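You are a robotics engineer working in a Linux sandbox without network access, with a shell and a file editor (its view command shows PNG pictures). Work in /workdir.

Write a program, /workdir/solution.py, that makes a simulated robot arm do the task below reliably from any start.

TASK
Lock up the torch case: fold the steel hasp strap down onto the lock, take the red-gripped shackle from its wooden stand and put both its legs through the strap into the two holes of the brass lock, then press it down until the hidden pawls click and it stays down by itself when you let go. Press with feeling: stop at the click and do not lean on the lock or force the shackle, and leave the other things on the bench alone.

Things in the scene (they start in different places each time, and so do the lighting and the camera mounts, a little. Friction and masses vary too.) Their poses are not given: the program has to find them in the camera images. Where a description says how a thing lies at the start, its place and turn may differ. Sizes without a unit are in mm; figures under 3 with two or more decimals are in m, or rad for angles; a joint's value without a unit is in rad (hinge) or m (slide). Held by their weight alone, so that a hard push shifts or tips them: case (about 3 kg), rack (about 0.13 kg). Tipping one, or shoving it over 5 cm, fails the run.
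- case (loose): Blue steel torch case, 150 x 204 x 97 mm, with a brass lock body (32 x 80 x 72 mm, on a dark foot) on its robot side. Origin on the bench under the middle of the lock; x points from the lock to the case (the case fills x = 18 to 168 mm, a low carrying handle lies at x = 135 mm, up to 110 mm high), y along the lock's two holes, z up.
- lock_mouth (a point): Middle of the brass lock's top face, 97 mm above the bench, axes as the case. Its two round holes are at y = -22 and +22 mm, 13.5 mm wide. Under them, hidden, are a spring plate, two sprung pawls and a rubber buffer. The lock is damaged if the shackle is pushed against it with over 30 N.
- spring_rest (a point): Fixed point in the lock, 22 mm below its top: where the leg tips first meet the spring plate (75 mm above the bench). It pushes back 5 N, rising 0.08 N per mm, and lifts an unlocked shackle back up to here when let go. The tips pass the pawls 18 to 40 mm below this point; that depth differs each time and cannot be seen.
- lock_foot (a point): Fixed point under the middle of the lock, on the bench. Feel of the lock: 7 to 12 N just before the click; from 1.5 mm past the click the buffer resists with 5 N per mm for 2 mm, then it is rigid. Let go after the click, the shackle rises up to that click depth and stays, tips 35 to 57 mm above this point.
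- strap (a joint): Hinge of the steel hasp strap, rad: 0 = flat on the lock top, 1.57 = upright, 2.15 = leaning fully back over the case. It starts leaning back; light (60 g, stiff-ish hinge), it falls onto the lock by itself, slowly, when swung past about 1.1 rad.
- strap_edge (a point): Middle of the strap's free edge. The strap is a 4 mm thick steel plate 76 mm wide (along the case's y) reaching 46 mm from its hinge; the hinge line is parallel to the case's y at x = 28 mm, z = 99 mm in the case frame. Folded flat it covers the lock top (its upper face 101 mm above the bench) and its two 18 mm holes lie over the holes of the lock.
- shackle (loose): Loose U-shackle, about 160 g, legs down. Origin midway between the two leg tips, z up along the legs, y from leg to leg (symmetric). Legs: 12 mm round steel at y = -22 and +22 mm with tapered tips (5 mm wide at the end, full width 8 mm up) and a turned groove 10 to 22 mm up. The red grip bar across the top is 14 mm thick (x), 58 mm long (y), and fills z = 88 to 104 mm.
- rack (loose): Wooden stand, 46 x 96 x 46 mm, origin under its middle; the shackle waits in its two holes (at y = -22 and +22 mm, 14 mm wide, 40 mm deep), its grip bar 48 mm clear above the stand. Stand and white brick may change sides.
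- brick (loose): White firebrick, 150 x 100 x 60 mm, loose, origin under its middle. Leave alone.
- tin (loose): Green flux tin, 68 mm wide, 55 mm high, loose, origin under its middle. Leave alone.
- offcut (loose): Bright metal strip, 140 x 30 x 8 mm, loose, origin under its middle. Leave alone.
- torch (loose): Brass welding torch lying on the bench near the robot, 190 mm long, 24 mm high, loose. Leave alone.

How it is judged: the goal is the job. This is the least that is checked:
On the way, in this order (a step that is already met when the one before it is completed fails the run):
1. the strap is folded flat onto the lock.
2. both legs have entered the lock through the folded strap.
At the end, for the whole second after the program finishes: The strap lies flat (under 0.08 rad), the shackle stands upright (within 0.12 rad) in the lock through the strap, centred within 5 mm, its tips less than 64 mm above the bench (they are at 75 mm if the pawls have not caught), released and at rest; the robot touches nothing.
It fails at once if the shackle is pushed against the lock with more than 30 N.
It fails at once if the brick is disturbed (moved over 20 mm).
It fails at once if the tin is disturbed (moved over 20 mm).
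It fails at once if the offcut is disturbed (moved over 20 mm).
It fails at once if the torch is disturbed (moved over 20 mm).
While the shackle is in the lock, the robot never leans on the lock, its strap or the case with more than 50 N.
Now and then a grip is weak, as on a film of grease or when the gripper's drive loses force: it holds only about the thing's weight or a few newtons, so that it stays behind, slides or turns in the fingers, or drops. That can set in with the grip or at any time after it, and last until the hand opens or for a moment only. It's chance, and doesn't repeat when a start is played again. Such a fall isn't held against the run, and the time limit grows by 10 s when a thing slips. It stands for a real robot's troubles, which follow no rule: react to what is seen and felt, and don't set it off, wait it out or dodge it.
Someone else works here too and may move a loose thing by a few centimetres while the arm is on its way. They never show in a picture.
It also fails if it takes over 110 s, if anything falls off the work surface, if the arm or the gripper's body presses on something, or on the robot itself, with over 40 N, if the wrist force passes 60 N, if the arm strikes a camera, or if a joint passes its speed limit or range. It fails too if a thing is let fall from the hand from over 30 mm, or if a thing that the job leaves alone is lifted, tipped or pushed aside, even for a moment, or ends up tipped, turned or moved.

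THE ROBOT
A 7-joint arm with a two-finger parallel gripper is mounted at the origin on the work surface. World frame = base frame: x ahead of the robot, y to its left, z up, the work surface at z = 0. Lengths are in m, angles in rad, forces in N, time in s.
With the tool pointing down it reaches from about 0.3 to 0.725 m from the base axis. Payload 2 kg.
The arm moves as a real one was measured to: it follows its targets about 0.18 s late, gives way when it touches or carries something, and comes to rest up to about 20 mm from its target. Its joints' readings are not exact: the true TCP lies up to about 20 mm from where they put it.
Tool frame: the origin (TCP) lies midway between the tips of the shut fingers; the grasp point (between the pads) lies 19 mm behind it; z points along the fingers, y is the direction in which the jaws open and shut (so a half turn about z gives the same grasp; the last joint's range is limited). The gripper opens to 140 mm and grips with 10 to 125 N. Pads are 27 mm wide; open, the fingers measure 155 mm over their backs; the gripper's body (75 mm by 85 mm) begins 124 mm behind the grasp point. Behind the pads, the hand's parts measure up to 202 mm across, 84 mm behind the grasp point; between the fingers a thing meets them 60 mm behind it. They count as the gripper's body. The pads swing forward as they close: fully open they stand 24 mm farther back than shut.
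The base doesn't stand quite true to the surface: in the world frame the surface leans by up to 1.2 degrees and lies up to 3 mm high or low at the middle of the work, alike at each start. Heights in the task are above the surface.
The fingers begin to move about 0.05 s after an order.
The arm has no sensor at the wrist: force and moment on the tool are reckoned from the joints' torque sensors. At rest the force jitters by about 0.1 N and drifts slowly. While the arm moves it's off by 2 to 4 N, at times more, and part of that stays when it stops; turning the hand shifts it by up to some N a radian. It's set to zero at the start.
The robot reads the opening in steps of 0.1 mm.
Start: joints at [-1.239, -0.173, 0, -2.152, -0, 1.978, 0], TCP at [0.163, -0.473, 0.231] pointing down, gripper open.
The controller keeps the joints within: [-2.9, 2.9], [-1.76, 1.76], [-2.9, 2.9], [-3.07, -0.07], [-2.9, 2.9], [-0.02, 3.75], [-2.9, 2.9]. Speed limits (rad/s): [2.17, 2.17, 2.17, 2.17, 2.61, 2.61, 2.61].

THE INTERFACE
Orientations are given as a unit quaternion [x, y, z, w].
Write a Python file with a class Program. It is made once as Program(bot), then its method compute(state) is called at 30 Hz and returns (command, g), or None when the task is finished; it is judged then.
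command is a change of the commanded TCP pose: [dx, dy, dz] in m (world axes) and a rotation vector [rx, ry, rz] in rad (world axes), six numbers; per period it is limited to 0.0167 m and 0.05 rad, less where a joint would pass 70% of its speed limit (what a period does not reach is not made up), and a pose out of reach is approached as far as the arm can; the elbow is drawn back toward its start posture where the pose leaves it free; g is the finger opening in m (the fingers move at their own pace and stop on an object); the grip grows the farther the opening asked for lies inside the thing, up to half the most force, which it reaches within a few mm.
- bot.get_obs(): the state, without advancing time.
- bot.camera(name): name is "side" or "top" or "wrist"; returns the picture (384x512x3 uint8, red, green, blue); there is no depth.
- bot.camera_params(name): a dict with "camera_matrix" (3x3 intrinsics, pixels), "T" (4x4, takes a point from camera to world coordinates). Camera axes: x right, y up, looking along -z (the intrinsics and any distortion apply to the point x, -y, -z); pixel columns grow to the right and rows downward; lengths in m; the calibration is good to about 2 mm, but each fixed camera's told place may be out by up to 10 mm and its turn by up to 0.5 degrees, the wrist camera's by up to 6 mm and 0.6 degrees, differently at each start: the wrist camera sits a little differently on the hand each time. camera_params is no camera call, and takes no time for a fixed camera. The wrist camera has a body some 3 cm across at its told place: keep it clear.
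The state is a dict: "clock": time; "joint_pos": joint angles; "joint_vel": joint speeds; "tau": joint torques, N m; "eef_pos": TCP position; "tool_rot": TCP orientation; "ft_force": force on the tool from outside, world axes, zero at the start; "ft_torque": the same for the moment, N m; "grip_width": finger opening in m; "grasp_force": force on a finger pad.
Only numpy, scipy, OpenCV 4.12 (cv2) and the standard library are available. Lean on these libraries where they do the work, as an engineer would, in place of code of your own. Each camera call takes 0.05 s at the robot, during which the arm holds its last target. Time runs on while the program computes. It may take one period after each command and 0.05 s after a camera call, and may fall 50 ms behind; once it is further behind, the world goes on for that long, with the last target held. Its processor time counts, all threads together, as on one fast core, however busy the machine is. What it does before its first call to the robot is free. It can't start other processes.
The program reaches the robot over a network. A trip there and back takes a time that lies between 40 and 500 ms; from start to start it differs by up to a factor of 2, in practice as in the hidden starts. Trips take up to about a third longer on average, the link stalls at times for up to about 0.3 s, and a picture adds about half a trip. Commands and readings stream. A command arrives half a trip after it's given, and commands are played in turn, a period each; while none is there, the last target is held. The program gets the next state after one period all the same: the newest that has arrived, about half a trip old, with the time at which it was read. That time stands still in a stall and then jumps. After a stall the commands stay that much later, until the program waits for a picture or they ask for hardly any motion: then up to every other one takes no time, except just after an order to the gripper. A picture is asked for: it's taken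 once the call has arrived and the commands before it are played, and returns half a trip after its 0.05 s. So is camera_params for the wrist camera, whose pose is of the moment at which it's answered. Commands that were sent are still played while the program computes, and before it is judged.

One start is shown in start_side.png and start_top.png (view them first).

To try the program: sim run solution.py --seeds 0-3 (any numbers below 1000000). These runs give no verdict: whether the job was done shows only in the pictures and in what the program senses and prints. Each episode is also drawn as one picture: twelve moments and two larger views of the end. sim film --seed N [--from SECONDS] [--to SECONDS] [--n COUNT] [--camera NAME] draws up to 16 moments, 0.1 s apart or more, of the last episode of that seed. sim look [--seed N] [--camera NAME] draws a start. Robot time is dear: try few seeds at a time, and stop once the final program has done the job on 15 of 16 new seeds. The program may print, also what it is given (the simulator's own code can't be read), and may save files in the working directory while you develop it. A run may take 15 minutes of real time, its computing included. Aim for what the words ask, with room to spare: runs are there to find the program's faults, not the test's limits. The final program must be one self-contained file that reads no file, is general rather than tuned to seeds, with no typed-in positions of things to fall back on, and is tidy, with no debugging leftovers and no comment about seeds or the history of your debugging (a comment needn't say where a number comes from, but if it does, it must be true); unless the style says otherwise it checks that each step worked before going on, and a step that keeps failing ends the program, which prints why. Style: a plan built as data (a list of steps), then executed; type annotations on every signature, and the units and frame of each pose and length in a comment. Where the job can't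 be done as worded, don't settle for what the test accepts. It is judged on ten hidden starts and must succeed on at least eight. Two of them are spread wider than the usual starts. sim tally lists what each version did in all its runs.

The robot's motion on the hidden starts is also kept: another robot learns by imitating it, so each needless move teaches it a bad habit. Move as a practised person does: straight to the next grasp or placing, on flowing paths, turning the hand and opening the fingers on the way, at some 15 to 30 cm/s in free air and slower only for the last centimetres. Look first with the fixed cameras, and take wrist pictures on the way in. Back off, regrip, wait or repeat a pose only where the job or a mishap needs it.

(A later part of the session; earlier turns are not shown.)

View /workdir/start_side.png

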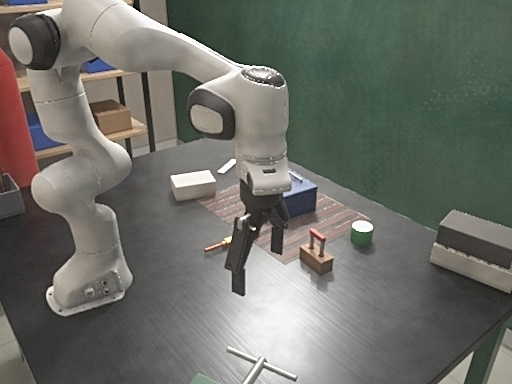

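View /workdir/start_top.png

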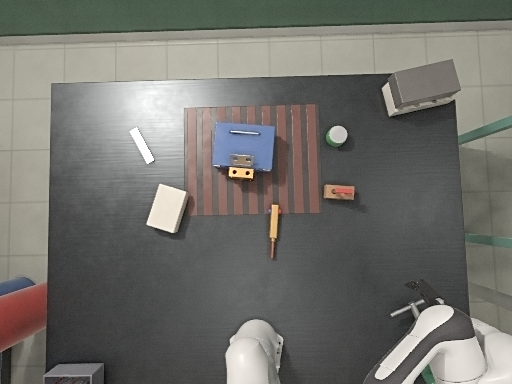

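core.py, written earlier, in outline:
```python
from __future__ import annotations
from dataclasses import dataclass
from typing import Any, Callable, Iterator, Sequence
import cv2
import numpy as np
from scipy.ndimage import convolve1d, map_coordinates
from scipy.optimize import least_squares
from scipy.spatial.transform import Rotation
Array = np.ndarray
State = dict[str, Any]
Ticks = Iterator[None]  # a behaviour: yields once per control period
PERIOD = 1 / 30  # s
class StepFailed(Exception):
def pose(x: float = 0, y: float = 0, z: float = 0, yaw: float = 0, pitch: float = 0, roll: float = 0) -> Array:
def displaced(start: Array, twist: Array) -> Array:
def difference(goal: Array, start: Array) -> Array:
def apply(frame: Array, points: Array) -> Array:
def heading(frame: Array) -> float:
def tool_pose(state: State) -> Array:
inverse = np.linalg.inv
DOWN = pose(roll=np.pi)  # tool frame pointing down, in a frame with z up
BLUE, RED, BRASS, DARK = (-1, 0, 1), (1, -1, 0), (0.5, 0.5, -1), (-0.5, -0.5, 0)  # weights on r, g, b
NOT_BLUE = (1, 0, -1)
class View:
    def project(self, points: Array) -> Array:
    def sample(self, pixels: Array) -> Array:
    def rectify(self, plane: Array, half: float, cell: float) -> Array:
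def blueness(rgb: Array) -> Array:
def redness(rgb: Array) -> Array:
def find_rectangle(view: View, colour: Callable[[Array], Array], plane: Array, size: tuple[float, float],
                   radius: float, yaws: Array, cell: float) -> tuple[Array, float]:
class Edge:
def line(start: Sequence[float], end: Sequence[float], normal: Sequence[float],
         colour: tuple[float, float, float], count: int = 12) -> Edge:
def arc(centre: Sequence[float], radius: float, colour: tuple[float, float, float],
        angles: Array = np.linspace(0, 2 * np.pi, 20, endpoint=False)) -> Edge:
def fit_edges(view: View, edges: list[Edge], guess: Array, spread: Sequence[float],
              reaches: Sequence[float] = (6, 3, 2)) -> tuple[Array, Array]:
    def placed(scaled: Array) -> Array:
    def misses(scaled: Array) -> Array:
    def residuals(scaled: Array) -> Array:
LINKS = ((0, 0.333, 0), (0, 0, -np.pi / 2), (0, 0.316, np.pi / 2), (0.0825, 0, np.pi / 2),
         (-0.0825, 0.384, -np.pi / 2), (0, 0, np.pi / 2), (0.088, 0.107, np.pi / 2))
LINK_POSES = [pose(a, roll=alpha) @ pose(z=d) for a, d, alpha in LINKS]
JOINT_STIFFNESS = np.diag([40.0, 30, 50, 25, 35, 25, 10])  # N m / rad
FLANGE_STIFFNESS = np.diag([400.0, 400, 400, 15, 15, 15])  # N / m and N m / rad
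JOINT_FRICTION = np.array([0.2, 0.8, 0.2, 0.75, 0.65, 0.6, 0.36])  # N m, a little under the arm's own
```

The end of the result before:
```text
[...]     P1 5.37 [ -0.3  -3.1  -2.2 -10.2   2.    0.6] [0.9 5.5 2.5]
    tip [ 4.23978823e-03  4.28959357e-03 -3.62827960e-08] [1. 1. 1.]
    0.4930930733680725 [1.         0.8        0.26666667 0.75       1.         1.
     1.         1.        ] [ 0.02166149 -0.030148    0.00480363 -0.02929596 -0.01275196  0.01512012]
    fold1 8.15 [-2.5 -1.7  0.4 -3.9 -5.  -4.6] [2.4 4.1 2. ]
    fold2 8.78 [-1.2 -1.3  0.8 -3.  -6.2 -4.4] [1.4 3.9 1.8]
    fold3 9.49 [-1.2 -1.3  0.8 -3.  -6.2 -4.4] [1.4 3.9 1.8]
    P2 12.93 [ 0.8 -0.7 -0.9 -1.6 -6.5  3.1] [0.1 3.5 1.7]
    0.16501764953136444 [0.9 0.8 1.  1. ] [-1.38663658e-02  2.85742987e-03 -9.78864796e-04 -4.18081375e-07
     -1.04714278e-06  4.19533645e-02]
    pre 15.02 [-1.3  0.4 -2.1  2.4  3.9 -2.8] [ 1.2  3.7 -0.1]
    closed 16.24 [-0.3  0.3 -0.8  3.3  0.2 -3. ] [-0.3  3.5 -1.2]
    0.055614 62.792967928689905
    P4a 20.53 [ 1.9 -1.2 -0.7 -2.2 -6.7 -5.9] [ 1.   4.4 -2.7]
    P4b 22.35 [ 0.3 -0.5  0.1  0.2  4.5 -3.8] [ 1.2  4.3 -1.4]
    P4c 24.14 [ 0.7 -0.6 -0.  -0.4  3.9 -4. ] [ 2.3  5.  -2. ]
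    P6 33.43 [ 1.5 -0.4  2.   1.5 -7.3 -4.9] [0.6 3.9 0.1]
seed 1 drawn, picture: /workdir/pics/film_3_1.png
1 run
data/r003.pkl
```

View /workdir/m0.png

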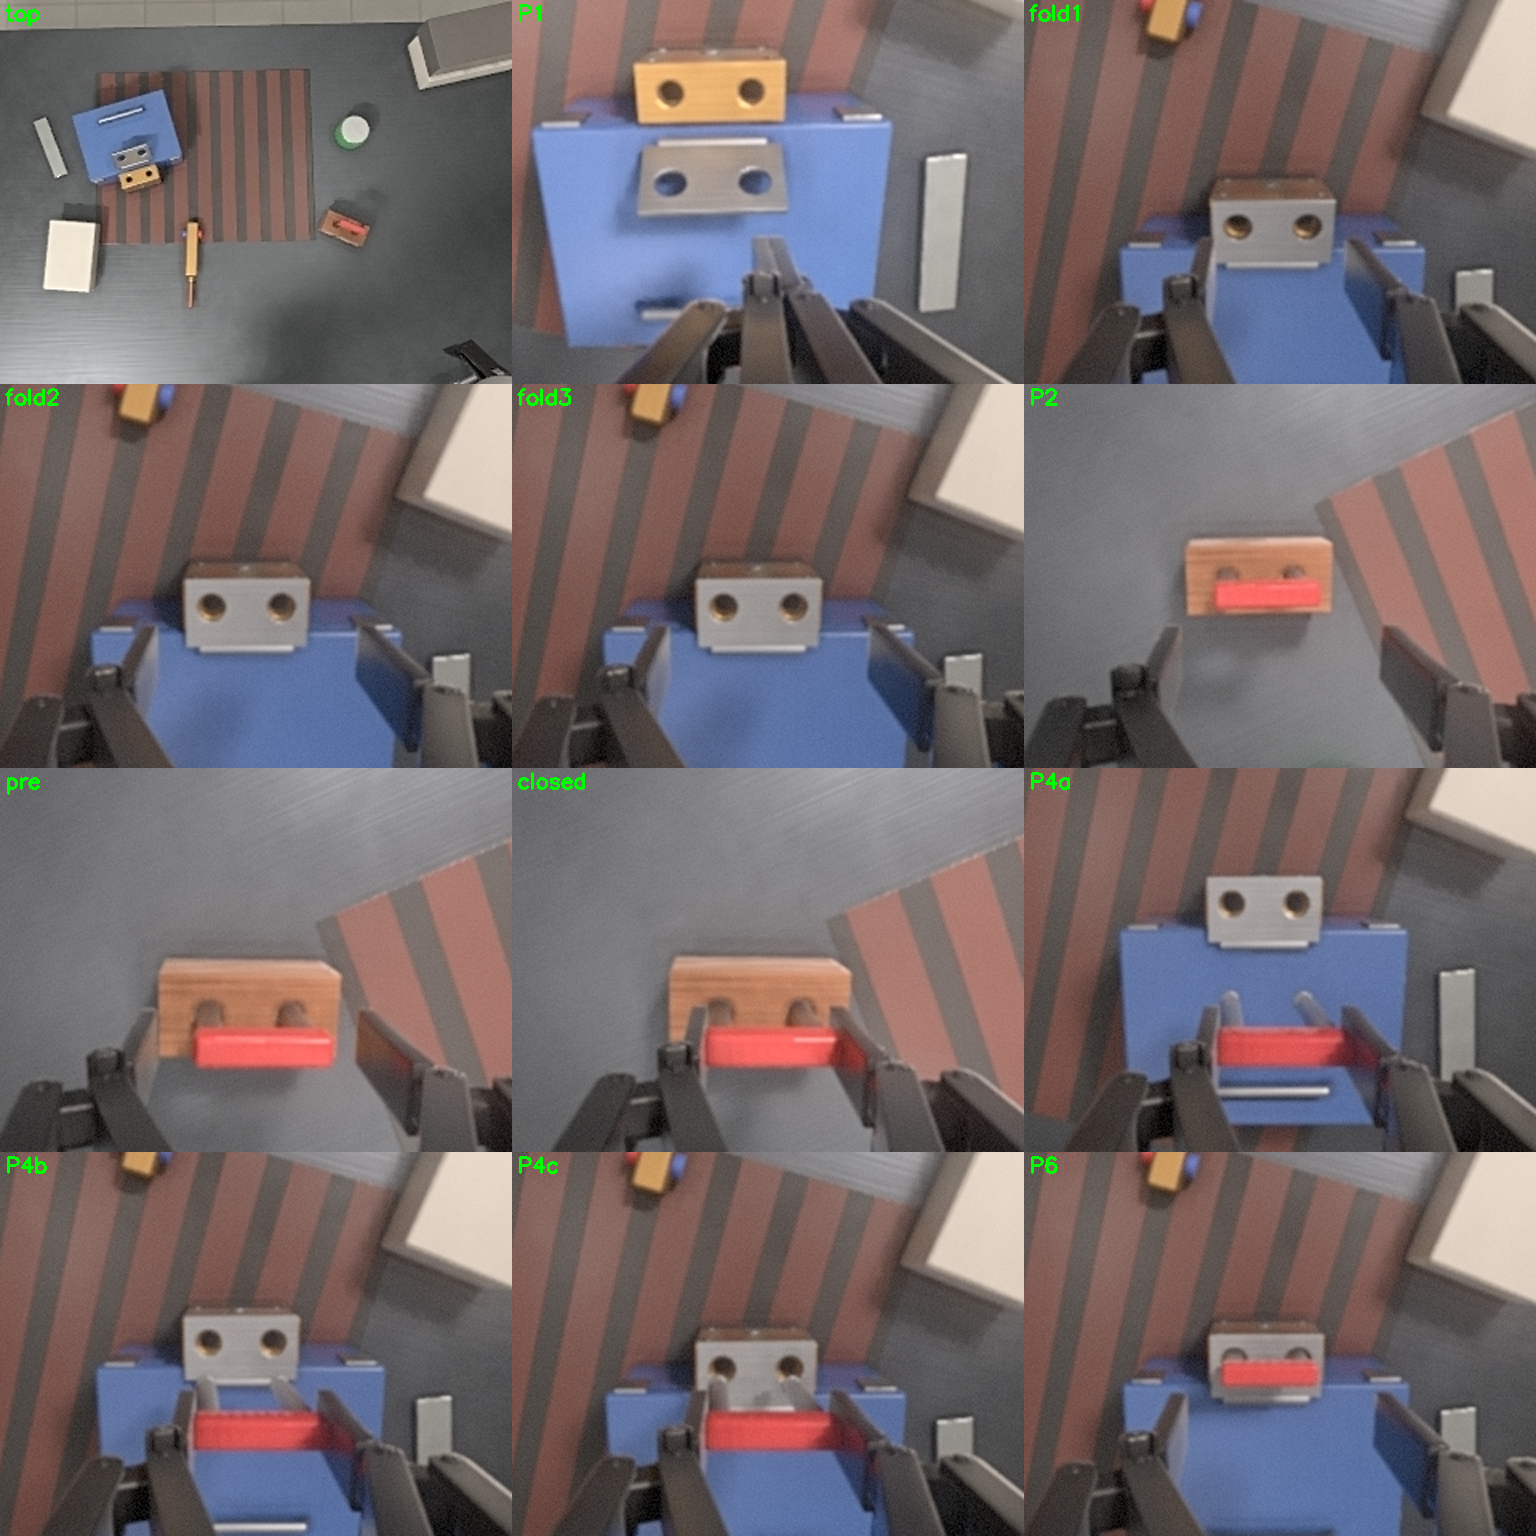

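```bash
cd /workdir; cat > t6.py <<'E'
import pickle,glob,sys
from core import *
np.set_printoptions(precision=1,suppress=True,linewidth=200)
log,pics=pickle.load(open('data/r003.pkl','rb'))
L=[l for l in log if l[3]=='press'];z0=L[0][1]
for st,ref,cmd,tag in L[::3]: print(round(st['clock'],2),round((ref-z0)[2,3]*1000,1),difference(tool_pose(st),z0)*1000,st['ft_force'],st['ft_torque']*10)
P={p[0]:p for p in pics}
cv2.imwrite('m0.png',np.hstack([cv2.resize(P[k][1][120:270,200:370,::-1],None,fx=5,fy=5,interpolation=cv2.INTER_CUBIC) for k in('P4a','P6')]))
E
python3 t6.py
```

View /workdir/m0.png

View /workdir/pics/film_3_1.png

```text
23.43 0.0 [ 9.2  1.2  5.  -3.1  2.  -3.6] [ 2.4  4.6 -1.2] [ 1.2 -1.3  3.8]
24.23 -1.8 [ 0.6 -0.6 -0.1 -0.4  4.  -4.1] [ 2.3  5.  -1.7] [ 1.3 -0.7  4.2]
24.33 -3.6 [ 0.6 -0.7 -0.2 -0.4  4.  -4.1] [ 2.2  5.  -1.7] [ 1.3 -0.7  4.2]
24.43 -5.4 [ 0.6 -0.7 -0.2 -0.4  4.  -4.1] [ 2.1  5.1 -1.8] [ 1.3 -0.7  4.2]
24.53 -7.2 [ 0.6 -0.7 -0.2 -0.4  4.  -4.1] [ 2.1  5.1 -1.7] [ 1.3 -0.7  4.2]
24.61 -9.0 [ 0.6 -0.7 -0.2 -0.4  4.  -4.1] [ 2.2  5.  -1.7] [ 1.3 -0.8  4.2]
24.73 -10.8 [ 0.7 -0.7 -0.2 -0.5  3.8 -4.1] [ 2.1  5.1 -1.5] [ 1.3 -0.8  4.3]
24.82 -12.6 [ 0.9 -0.7 -0.8 -0.7  2.9 -4. ] [ 1.8  5.1 -1.5] [ 1.2 -0.7  4.3]
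24.93 -14.4 [ 0.8 -0.7 -2.1 -1.1  2.2 -3.8] [ 2.2  4.7 -1.4] [ 1.2 -1.   3.9]
25.02 -16.2 [ 0.5 -0.8 -3.6 -1.5  2.  -3.6] [ 2.4  4.8 -1.2] [ 1.3 -1.1  4. ]
25.14 -18.0 [ 0.1 -1.  -5.8 -2.1  1.7 -3.5] [ 2.6  5.  -0.9] [ 1.3 -1.4  4.2]
25.22 -19.8 [-0.1 -1.1 -6.9 -2.4  1.6 -3.5] [ 2.2  5.5 -0.1] [ 1.5 -2.1  4.6]
25.34 -21.6 [-0.3 -1.3 -8.7 -2.8  1.2 -3.5] [ 2.2  5.6 -0.4] [ 1.4 -1.7  4.7]
25.43 -23.4 [ -0.5  -1.5 -10.   -3.    0.8  -3.5] [ 2.   5.2 -0.3] [ 1.4 -1.7  4.3]
25.53 -25.2 [ -0.7  -1.7 -11.5  -3.3   0.4  -3.5] [ 2.1  5.2 -1. ] [ 1.4 -1.1  4.4]
25.62 -27.0 [ -0.8  -1.8 -13.1  -3.5   0.3  -3.5] [ 2.1  4.9 -1. ] [ 1.3 -1.2  4.1]
25.73 -28.8 [ -0.7  -1.8 -15.1  -3.7   0.2  -3.4] [ 2.9  5.1 -0.7] [ 1.3 -1.7  4.4]
25.83 -30.6 [ -0.6  -1.8 -17.1  -3.8   0.3  -3.4] [ 2.3  5.9 -0.6] [ 1.6 -1.5  5. ]
25.93 -32.4 [ -0.6  -1.9 -19.   -4.    0.4  -3.3] [ 2.2  5.8 -1. ] [ 1.6 -1.2  4.9]
26.03 -34.2 [ -0.5  -1.9 -20.9  -4.1   0.4  -3.2] [ 2.7  4.3 -1.1] [ 1.2 -1.2  3.7]
26.13 -36.0 [ -0.5  -1.9 -22.7  -4.2   0.4  -3.1] [ 1.3  4.1 -1.8] [ 1.2 -0.3  3.4]
26.2 -37.8 [ -0.5  -1.9 -23.9  -4.3   0.4  -3. ] [ 1.5  5.  -1.8] [ 1.4 -0.4  4.2]
26.34 -39.6 [ -0.8  -1.4 -25.8  -3.3   0.9  -3.3] [ 2.2  5.  -1.9] [2.3 0.7 4.1]
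26.43 -41.4 [ -1.1  -1.  -27.2  -2.9   1.2  -3. ] [ 1.7  4.3 -1.4] [2.2 0.5 3.4]
26.52 -43.2 [ -1.4  -0.6 -29.1  -2.    1.9  -3.2] [ 1.6  4.1 -1.8] [2.5 1.3 3.1]
26.63 -45.0 [ -1.9  -0.1 -31.2  -1.    3.1  -3.6] [ 1.2  4.3 -1.2] [2.8 1.7 3.3]
26.74 -46.8 [ -2.4   0.3 -33.2  -0.2   4.1  -4. ] [ 1.3  3.7 -1. ] [2.3 1.1 2.9]
26.82 -48.6 [ -2.4   0.3 -34.9   0.    4.2  -4.1] [ 1.2  3.9 -0.4] [2.4 0.4 3. ]
26.93 -50.4 [ -2.4   0.2 -37.1   0.    4.3  -4.2] [ 1.2  3.9 -1.4] [3.1 1.5 2.9]
27.03 -52.2 [ -2.4   0.3 -39.   -0.1   4.3  -4. ] [ 0.9  4.8 -1.4] [3.1 1.5 3.6]
27.12 -54.0 [ -2.4   0.3 -40.7  -0.3   4.4  -3.9] [ 1.3  3.8 -1.3] [3.3 1.6 2.8]
27.23 -55.8 [ -2.4   0.3 -42.5  -0.5   4.3  -3.7] [ 1.1  3.8 -1.8] [3.4 2.1 2.8]
27.33 -57.6 [ -2.4   0.3 -44.2  -0.7   4.2  -3.6] [ 0.9  4.1 -1.9] [3.8 2.4 2.9]
27.43 -59.4 [ -2.4   0.3 -45.9  -0.9   3.9  -3.5] [ 0.6  4.8 -1.8] [3.6 1.9 3.6]
27.52 -61.2 [ -1.7   0.3 -46.4  -0.7   2.1  -3.6] [-0.2  4.4  0.7] [4.3 4.6 3.1]
27.63 -63.0 [ -1.6   0.3 -46.4  -0.9   1.9  -3.5] [-0.5  4.2  1.1] [3.4 5.3 3.1]
27.7 -64.8 [ -1.6   0.3 -46.5  -1.    1.6  -3.4] [-0.4  4.3  2.1] [3.8 5.9 3. ]
27.8 -66.6 [ -1.4   0.4 -46.6  -1.    1.   -3.3] [-0.7  4.5  3. ] [3.9 6.4 3.3]
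27.93 -68.4 [ -1.5   0.4 -47.3  -1.    0.4  -3.2] [-0.8  5.   2.8] [3.8 7.2 3.9]
28.03 -70.2 [ -1.6   0.3 -48.4  -0.9  -0.3  -2.9] [-0.2  4.8  3.5] [4.  6.2 3.8]
28.12 -72.0 [ -1.7   0.3 -49.6  -0.8  -1.1  -2.5] [0.5 4.7 3.5] [4.  5.8 3.6]
28.23 -73.8 [ -1.8   0.3 -51.   -0.6  -2.   -2.3] [1.  4.6 2.7] [4.1 6.3 3.5]
28.33 -75.6 [ -1.8   0.3 -52.5  -0.5  -2.5  -2.1] [1.  4.3 3.3] [4.1 6.1 3.4]
28.43 -77.4 [ -1.8   0.3 -54.   -0.5  -2.7  -2. ] [0.7 3.6 3.8] [4.  5.9 2.8]
28.54 -79.2 [ -1.8   0.3 -55.9  -0.5  -2.7  -1.9] [0.2 3.7 3.9] [4.  6.3 2.9]
28.63 -81.0 [ -1.8   0.4 -57.4  -0.5  -2.8  -1.8] [0.3 4.1 3.7] [4.1 6.6 3.1]
28.74 -82.8 [ -1.8   0.4 -59.2  -0.5  -2.9  -1.7] [0.4 4.4 3.3] [4.2 7.1 3.3]
28.83 -84.6 [ -1.7   0.4 -60.6  -0.5  -3.1  -1.6] [0.3 4.4 3.5] [4.2 7.1 3.4]
28.93 -86.4 [ -1.7   0.4 -62.1  -0.5  -3.2  -1.6] [0.4 5.2 3.1] [4.6 7.6 4. ]
29.03 -88.2 [ -1.5   0.4 -63.4  -0.4  -3.7  -1.4] [0.7 5.6 4.4] [4.5 7.8 4.3]
29.12 -90.0 [ -1.6   0.4 -64.3  -0.5  -3.9  -1.3] [1.2 6.3 4.2] [4.9 7.7 5. ]
29.23 -91.8 [ -1.5   0.5 -65.8  -0.4  -4.4  -1.2] [1.  5.8 4.5] [4.8 7.7 4.6]
29.32 -93.6 [ -1.5   0.5 -67.1  -0.3  -4.6  -1.1] [-0.2  5.8  5.2] [4.7 7.7 4.6]
29.43 -95.4 [ -1.4   0.5 -68.9  -0.3  -4.8  -1. ] [-0.3  5.4  5.6] [4.6 7.8 4.2]
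29.54 -97.2 [ -1.4   0.5 -70.3  -0.2  -5.1  -0.9] [0.1 5.7 7.2] [4.7 7.6 4.5]
29.63 -99.0 [ -1.3   0.5 -71.1  -0.2  -5.4  -0.8] [0.1 5.3 6.9] [4.2 7.4 4.3]
29.73 -100.8 [ -1.4   0.5 -72.6  -0.1  -5.7  -0.7] [-0.4  4.7  6.4] [3.9 7.3 3.8]
29.83 -102.6 [ -1.3   0.5 -74.8  -0.   -5.8  -0.6] [-0.4  4.8  6. ] [4.2 7.3 3.7]
29.93 -104.4 [ -1.3   0.4 -77.1  -0.1  -5.4  -0.7] [-0.6  5.2  5.9] [5.9 7.6 3.8]
30.02 -106.2 [ -1.2   0.5 -78.3  -0.   -5.6  -0.7] [-1.5  4.6  9.2] [ 4.7 10.2  3.9]
30.12 -108.0 [ -1.2   0.5 -78.3  -0.1  -5.6  -0.6] [-1.8  4.7  9.4] [ 4.3 10.4  4. ]
30.21 -109.8 [ -1.2   0.5 -78.3  -0.2  -5.8  -0.6] [-2.   4.8 10. ] [ 4.1 11.5  4.2]
30.32 -78.4 [ -1.1   0.5 -78.6  -0.1  -6.2  -0.5] [-2.6  4.8 10.8] [ 4.1 12.6  4.3]
30.44 -78.4 [ -1.1   0.5 -79.   -0.1  -6.8  -0.5] [-2.1  5.3 12.2] [ 4.3 13.6  4.9]
30.53 -78.4 [ -1.1   0.5 -79.2  -0.   -7.2  -0.4] [-2.4  5.5 13.1] [ 4.2 14.4  5.1]
30.63 -78.4 [ -1.    0.5 -79.5   0.   -7.7  -0.4] [-2.7  5.3 13.9] [ 4.1 15.6  5. ]
30.73 -78.4 [ -1.    0.5 -79.7   0.1  -8.2  -0.3] [-2.9  5.7 14.8] [ 4.1 16.7  5.4]
30.83 -78.4 [ -0.5   0.3 -81.4   0.5 -10.3  -0.7] [2.  5.2 1.2] [ 1.3 -1.4  4.4]
30.93 -78.4 [ -1.   -0.9 -84.   -0.6  -7.5  -2.2] [ 2.1  4.6 -0.6] [ 1.1 -0.6  3.9]
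31.03 -78.4 [  0.5  -0.8 -82.3   0.1 -10.9  -2.5] [ 1.4  3.7 -0.7] [0.8 0.2 3.2]
31.12 -78.4 [  1.9  -0.2 -80.6   0.9 -14.3  -2.1] [ 0.9  4.2 -0.5] [1.  0.3 3.6]
31.23 -78.4 [  2.9   0.4 -79.4   1.3 -15.9  -1.6] [ 0.7  4.5 -0.6] [1.1 0.4 3.7]
31.34 -78.3 [  3.1   0.6 -78.7   1.2 -15.9  -1.4] [ 0.4  3.6 -0.8] [0.8 0.6 3. ]
31.43 -76.8 [  3.1   0.6 -78.5   1.1 -15.7  -1.5] [ 0.6  3.6 -0.6] [0.8 0.4 3. ]
31.52 -71.1 [  3.1   0.5 -78.4   1.1 -15.6  -1.5] [ 0.5  3.5 -0.7] [0.8 0.6 2.9]
31.63 -60.1 [  3.    0.5 -78.1   1.  -15.5  -1.5] [ 0.2  3.8 -0.4] [0.8 0.4 3.1]
31.73 -45.9 [  2.9   0.6 -77.6   1.  -15.7  -1.4] [-0.   3.9 -0.7] [0.9 0.7 3.2]
31.83 -30.9 [  2.8   0.6 -77.2   1.  -15.8  -1.3] [-0.1  4.1 -0.6] [0.9 0.7 3.4]
31.93 -15.9 [  2.4   0.5 -77.3   0.7 -14.7  -1.4] [ 0.   4.5 -0.9] [1.  0.9 3.7]
32.03 -1.9 [  2.    0.3 -77.5   0.4 -13.3  -1.4] [ 0.4  4.4 -0.8] [1.  0.5 3.7]
32.13 8.6 [  1.1   0.1 -77.   -0.3 -11.1  -1.6] [-0.2  4.1 -1.7] [1.  0.9 3.5]
32.23 13.7 [  0.1  -0.4 -72.7  -1.6  -7.3  -2.2] [ 0.6  3.8 -1.6] [0.9 0.3 3.2]
32.33 14.9 [  0.1  -0.5 -62.6  -2.1  -4.3  -3.8] [ 1.   5.  -1.3] [ 1.3 -0.1  4.2]
32.43 15.0 [  0.6  -0.4 -47.7  -1.9  -3.4  -5. ] [0.4 5.6 0.6] [ 1.4 -1.3  4.6]
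32.52 15.0 [  0.9  -0.3 -33.5  -1.5  -3.6  -5.5] [0.  4.6 0.1] [ 1.2 -0.5  3.7]
32.63 15.0 [  1.   -0.3 -13.8  -0.7  -4.3  -5.8] [ 1.2  3.7 -0.1] [ 0.9 -0.3  3.1]
```

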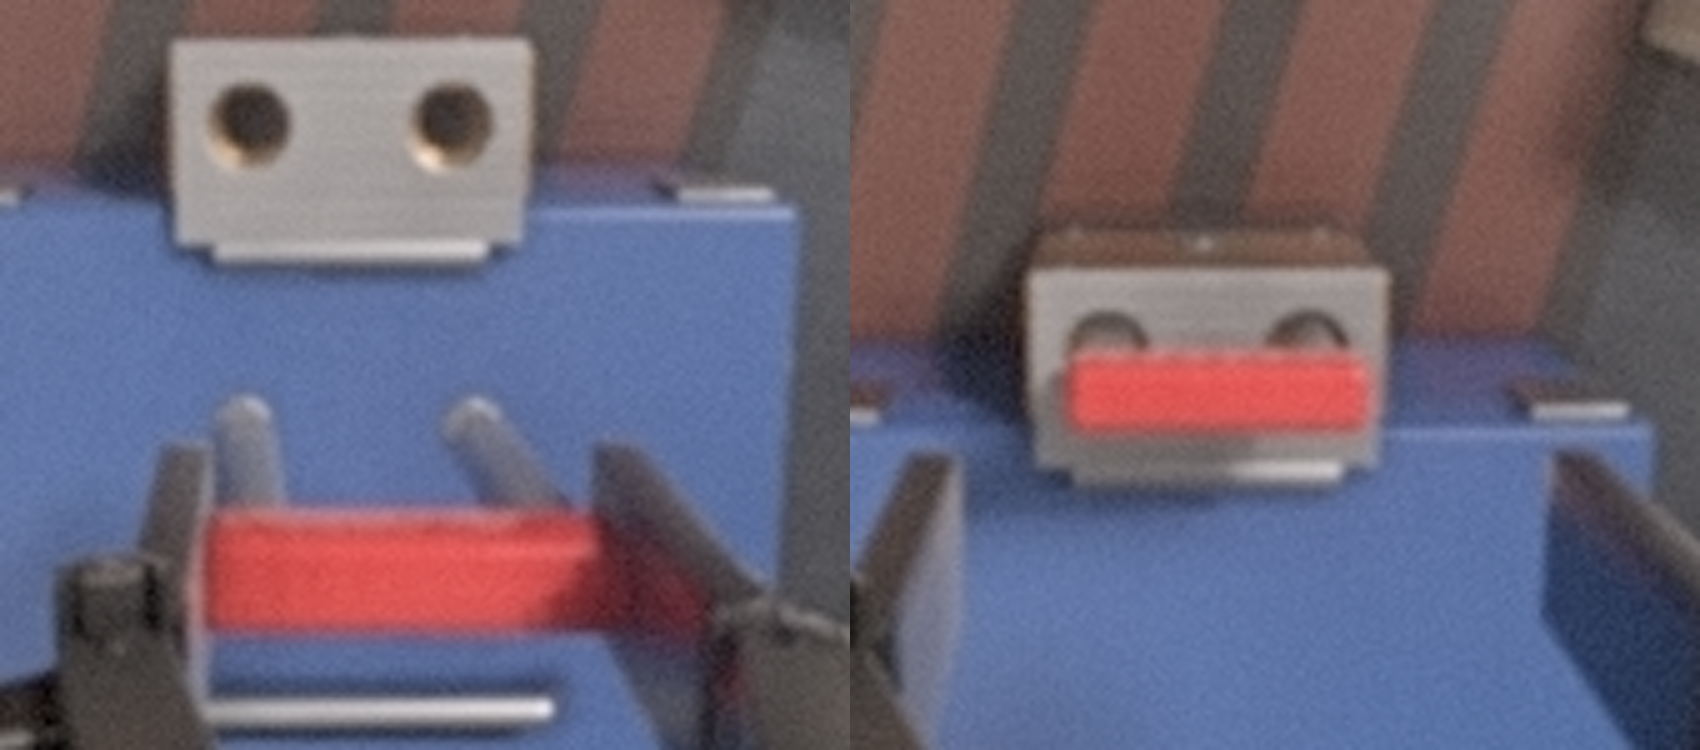

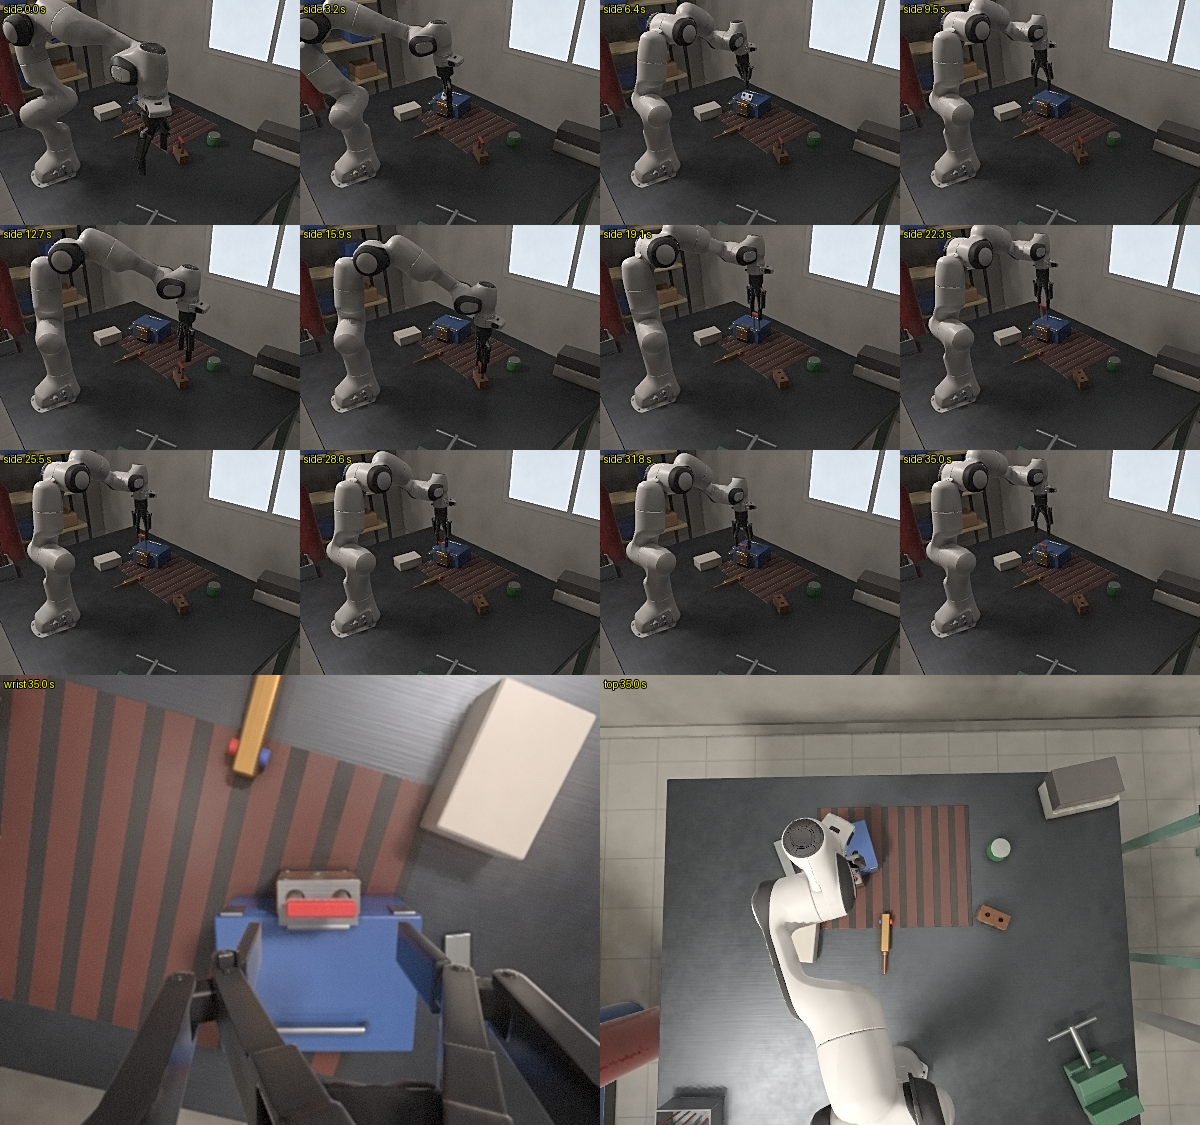

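```bash
cd /workdir; cat > t7.py <<'E'
import pickle,glob,sys,time
from core import *
np.set_printoptions(precision=1,suppress=True,linewidth=200)
log,pics=pickle.load(open('data/r003.pkl','rb'))
P={p[0]:(View(p[1].astype(np.float32),p[2],p[3]),p[4]) for p in pics}
mount=inverse(P['P2'][1])@P['P2'][0].camera; P['P1'][0].camera=P['P1'][1]@mount
def draw(v,items,box=(150,80,400,290),S=4):
    x0,y0,x1,y1=box;z=cv2.resize(v.image[y0:y1,x0:x1,::-1].astype(np.uint8),None,fx=S,fy=S,interpolation=cv2.INTER_CUBIC)
    for E,T in items:
        for e in E:
            for u,w in v.project(apply(T,e.points)): cv2.circle(z,(int((u-x0+.5)*S),int((w-y0+.5)*S)),1,(0,255,0),-1)
    return z
def e6(T): return np.r_[T[:3,3],Rotation.from_matrix(T[:3,:3]).as_euler('xyz')]*1000
case=pose(.596,.128,.005,.255);out=[]
STRAP=[arc((0,y,.101),.009,DARK) for y in(-.022,.022)]
OUT=[line((-.018,-.038,.101),(-.018,.038,.101),(-1,0,0),DARK)]+[line((-.018,y,.101),(.028,y,.101),(0,y,0),DARK) for y in (-.038,.038)]
for k in ('P1','fold2','P4a','P4b'):
    v=P[k][0]
    for E in ([LID_EDGES+LID_BACK+HOLES+(LOCK_EDGES if k=='P1' else [])]+([LID_EDGES+LID_BACK+STRAP] if k!='P1' else [])):
        t=time.time();c,q=fit_edges(v,E,case,(.01,.01,.015,.02,.02,.05),(10,6,3,2));print(k,e6(c),(q*100).round(),round(time.time()-t,3))
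    out.append(draw(v,[(E+OUT,c)]))
v,tool=P['P4a']
LEGS=[arc((0,y,.008),.006,NOT_BLUE,np.linspace(.6*np.pi,1.4*np.pi,10)) for y in(-.022,.022)]+[line((0,y+s,.012),(0,y+s,.05),(0,s,0),NOT_BLUE,8) for y in(-.022,.022) for s in(-.006,.006)]
G=pose(z=.078)@DOWN
for k in('P4b','P4a'):
  v,tool=P[k]
  s,q=fit_edges(v,BAR_EDGES[:2]+LEGS,tool@inverse(G),(.004,.003,.008,.005,.04,.02),(8,5,3,2));print(e6(inverse(tool@inverse(G))@s),q)
out[3]=draw(v,[(BAR_EDGES+LEGS,s)])
cv2.imwrite('m0.png',np.vstack([np.hstack(out[:2]),np.hstack(out[2:])]))
E
python3 t7.py
```

View /workdir/m0.png

```text
P1 [596.1 127.6   4.9 -32.3  -3.1 255.3] [100.  80.  27. 100. 100.  75. 100. 100.] 0.038
fold2 [596.  127.2   4.7 -35.  -15.5 252.3] [40. 55. 60. 80. 70.] 0.031
fold2 [596.2 127.3   4.8 -30.9  -6.4 255.6] [40. 60. 60. 85. 80.] 0.029
P4a [598.3 124.3   3.3 -32.3 -21.5 247.9] [75. 65. 57. 70. 70.] 0.03
P4a [598.2 124.    3.8 -33.9  -8.5 249.7] [75. 70. 57. 75. 65.] 0.026
P4b [597.1 126.    2.1 -30.5 -25.2 258.1] [45. 45. 70. 80. 75.] 0.03
P4b [596.9 125.6   3.  -34.2  -9.  255.6] [45. 45. 70. 80. 80.] 0.026
[  6.3  -0.8  -2.5   0.2 -45.6   1.8] [1.  0.9 0.  0.1 0.  0.6 0.9 0. ]
[  4.9  -1.6  -2.6  -2.3 -31.1  -0.1] [1.  1.  0.9 1.  0.2 0.9 0.6 0. ]
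```

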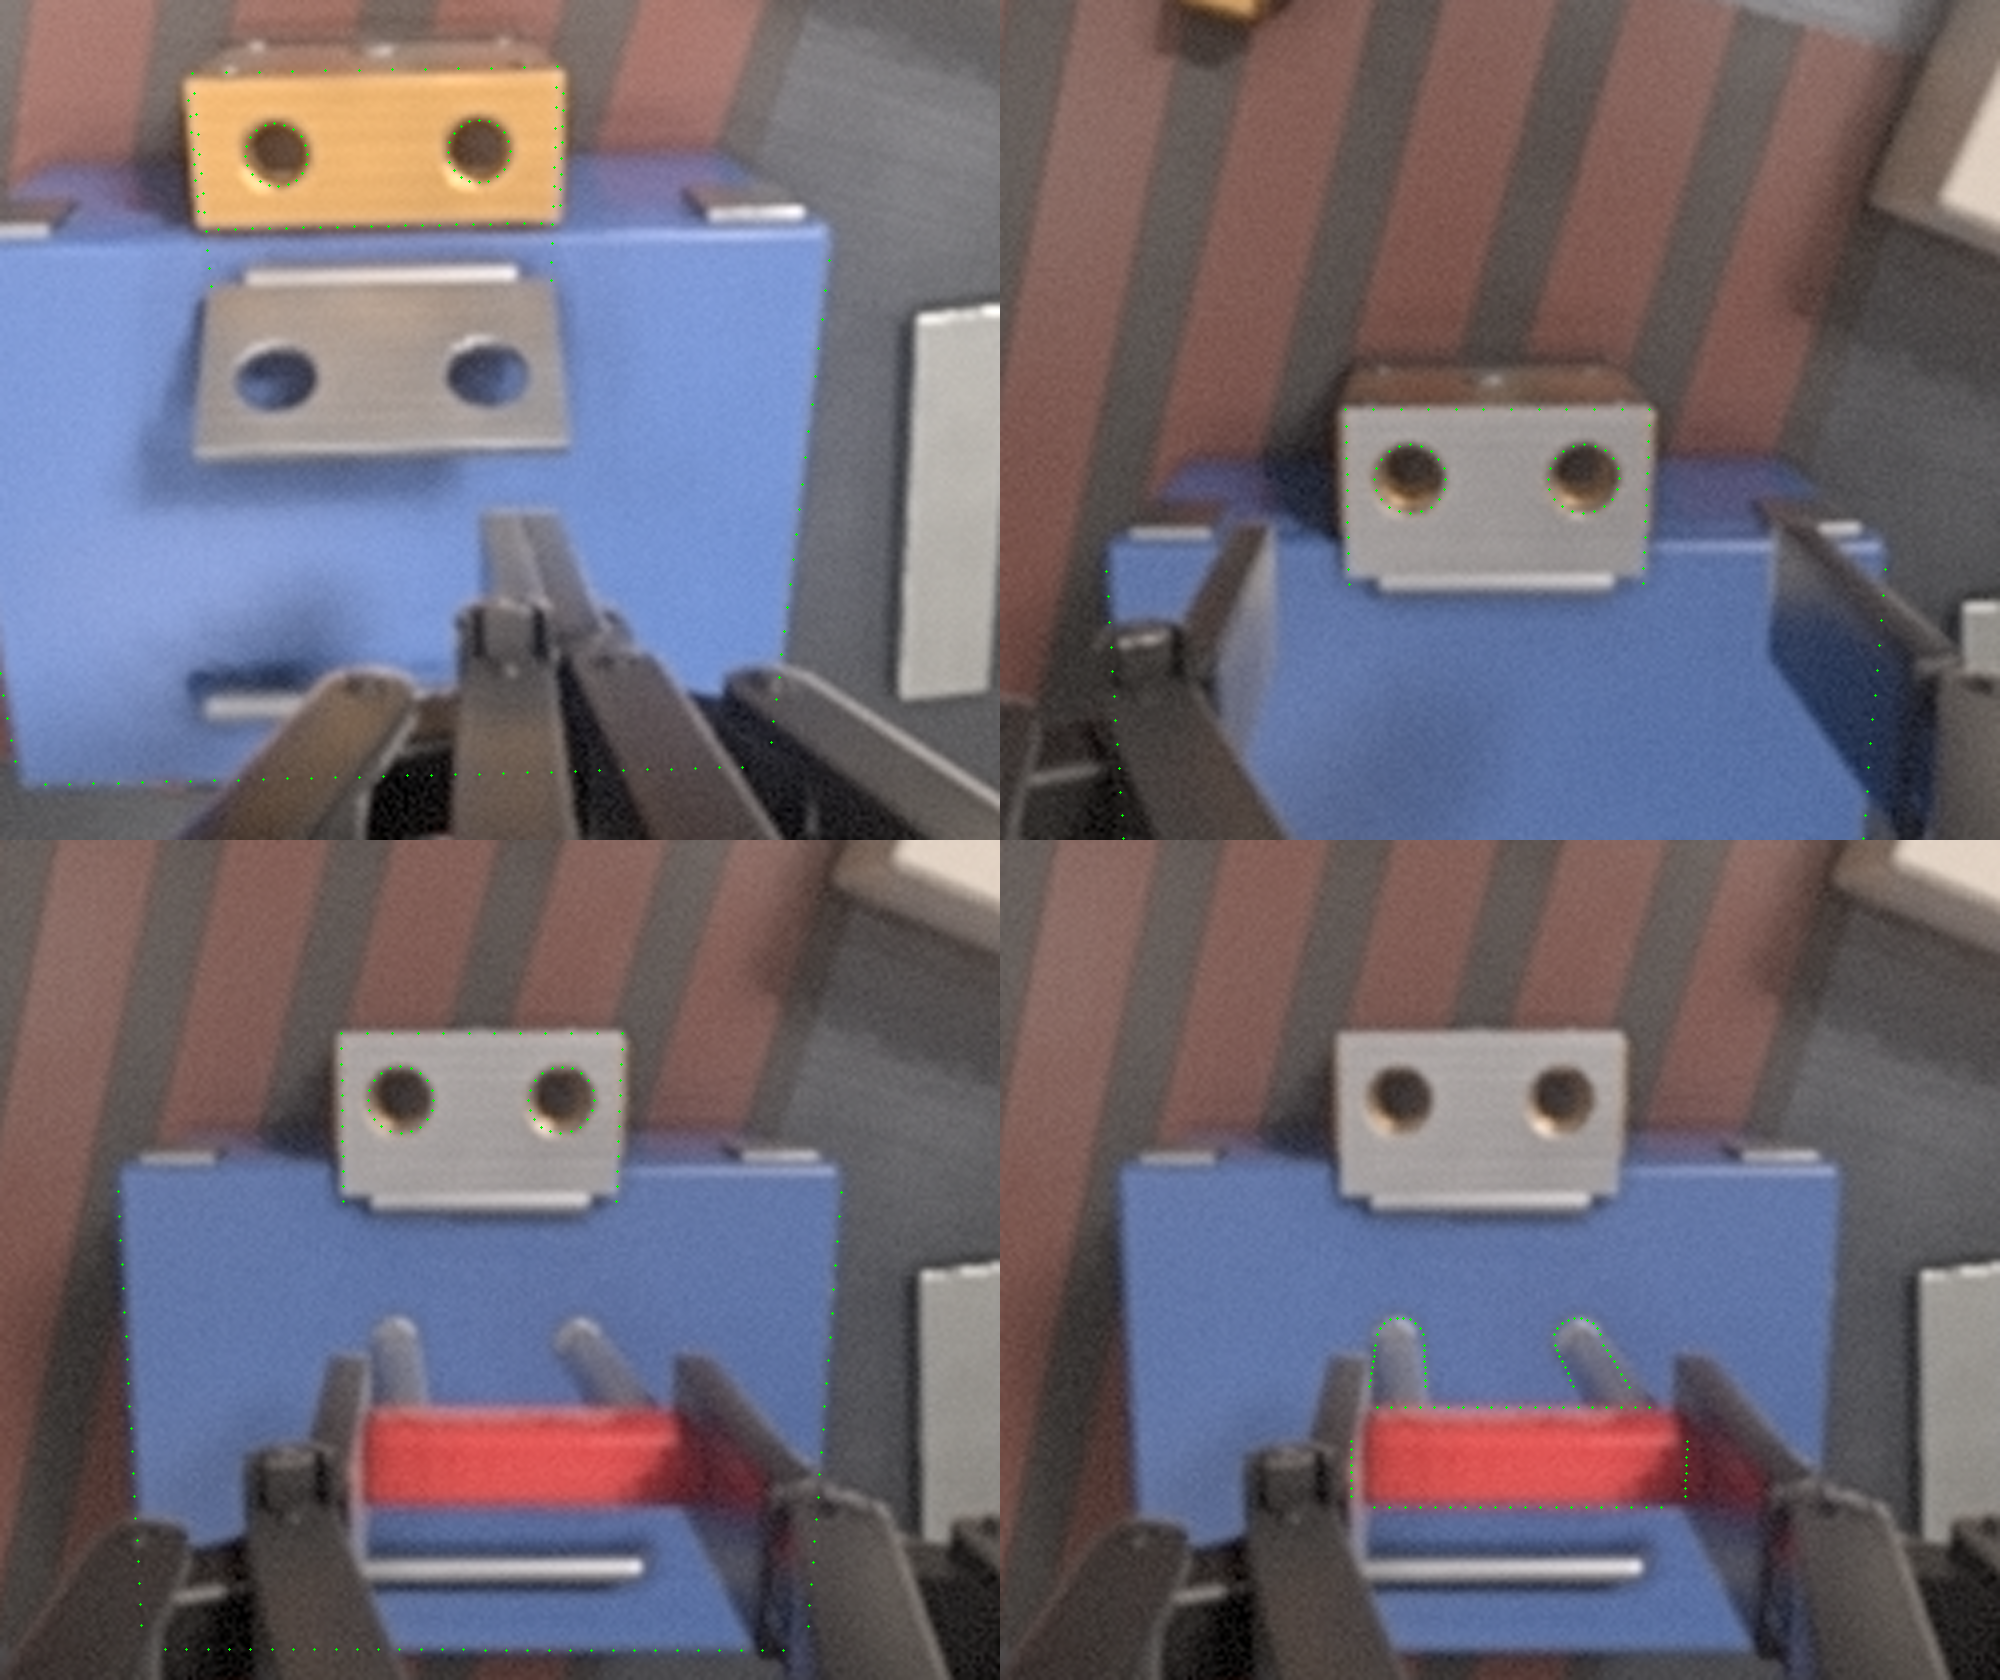

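```bash
cd /workdir; cat >> t7.py <<'E'
print('----')
S=inverse(tool)@s
for k in ('fold1','fold2','P4a','P4b','P4c','P6'):
    v,tl=P[k];c,q=fit_edges(v,LID_EDGES+LID_BACK+STRAP,case,(.01,.01,.015,.02,.02,.05),(10,6,3,2))
    print(k,'mouth world',e6(c@pose(z=.097)),'tip in case',e6(inverse(c)@tl@S),'tool',e6(tl))
c=fit_edges(P['P4a'][0],LID_EDGES+LID_BACK+STRAP,case,(.01,.01,.015,.02,.02,.05),(10,6,3,2))[0]
for l in [l for l in log if l[3]=='press'][3:190:10]: print(e6(inverse(c)@tool_pose(l[0])@S),l[0]['ft_force'])
E
python3 t7.py | sed -n '/----/,$p'
```

```text
----
fold1 mouth world [597.2 131.7  94.8 -21.4  15.7 260.8] tip in case [ -0.2  -3.8 106.8 -17.2 -55.5 -10.2] tool [ 591.5  131.3  185.1 3105.    -9.   250.7]
fold2 mouth world [594.8 130.  101.8 -30.9  -6.4 255.6] tip in case [  4.2  -2.4 100.1  -7.4 -35.   -4.8] tool [ 592.8  131.7  185.5 3105.6  -10.4  250.8]
P4a mouth world [596.6 127.  100.8 -33.9  -8.5 249.7] tip in case [ 56.4   0.5 137.6  -3.7 -33.7  -0.4] tool [ 643.8  145.5  222.3 3106.2  -11.1  249.3]
P4b mouth world [595.2 128.6  99.9 -34.2  -9.  255.6] tip in case [ 20.2  -0.3 129.2   1.7 -22.8  -4.1] tool [ 608.5  137.1  212.9 3111.4   -0.8  251.4]
P4c mouth world [594.7 129.9 101.4 -34.7 -11.9 248.1] tip in case [  5.7  -1.7 112.6   1.6 -20.6   3.3] tool [ 594.5  132.7  197.7 3110.7   -1.3  251.2]
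P6 mouth world [594.6 128.8 102.  -21.9  -6.7 253.8] tip in case [  7.7  -0.5 129.2 -12.3 -36.9  -3.4] tool [ 595.1  133.4  214.7 3109.7  -12.6  250.3]
[  4.5   1.5 113.3   0.8 -23.9   1.6] [ 2.3  5.  -1.7]
[  4.4   1.4 113.3   0.8 -23.8   1.5] [ 2.1  5.  -1.8]
[  4.7   1.3 111.8  -0.2 -25.3   1.7] [ 2.2  4.4 -1.1]
[  3.7   1.2 106.5  -1.7 -25.7   2.2] [ 2.2  5.5 -0.1]
[  3.    0.9 101.4  -3.  -26.6   2.1] [ 1.9  5.3 -0.9]
[  3.    0.9  95.2  -3.5 -26.5   2.3] [ 1.5  5.7 -1.1]
[  3.1   1.   89.6  -3.9 -26.4   2.7] [ 1.5  5.  -1.8]
[  2.2   3.2  83.6  -0.8 -25.2   2.3] [ 1.5  4.1 -1.8]
[  1.4   4.4  77.4   1.3 -23.7   1.3] [ 1.5  4.  -1.1]
[  1.3   4.6  71.    0.8 -23.5   1.9] [ 1.1  3.8 -1.8]
[  2.2   4.4  67.1  -0.1 -25.8   1.9] [-0.5  4.5  0.6]
[  2.6   4.5  66.5  -0.7 -27.    2.3] [-0.5  4.7  2.8]
[  2.4   4.6  62.5  -0.9 -29.7   3.2] [1.  4.6 2.7]
[  2.4   4.8  57.1  -1.  -30.4   3.6] [0.3 3.9 4.1]
[  2.5   5.   52.   -1.1 -30.8   3.9] [0.3 4.9 3.6]
[  2.7   5.2  47.8  -1.3 -32.    4.2] [1.  5.8 4.5]
[  3.    5.4  43.   -1.3 -32.8   4.5] [0.1 5.8 7.3]
[  2.9   5.5  37.2  -1.3 -33.3   4.7] [-0.2  4.7  5.7]
[  3.1   5.5  35.2  -1.4 -33.5   4.8] [-2.   4.8 10. ]
```

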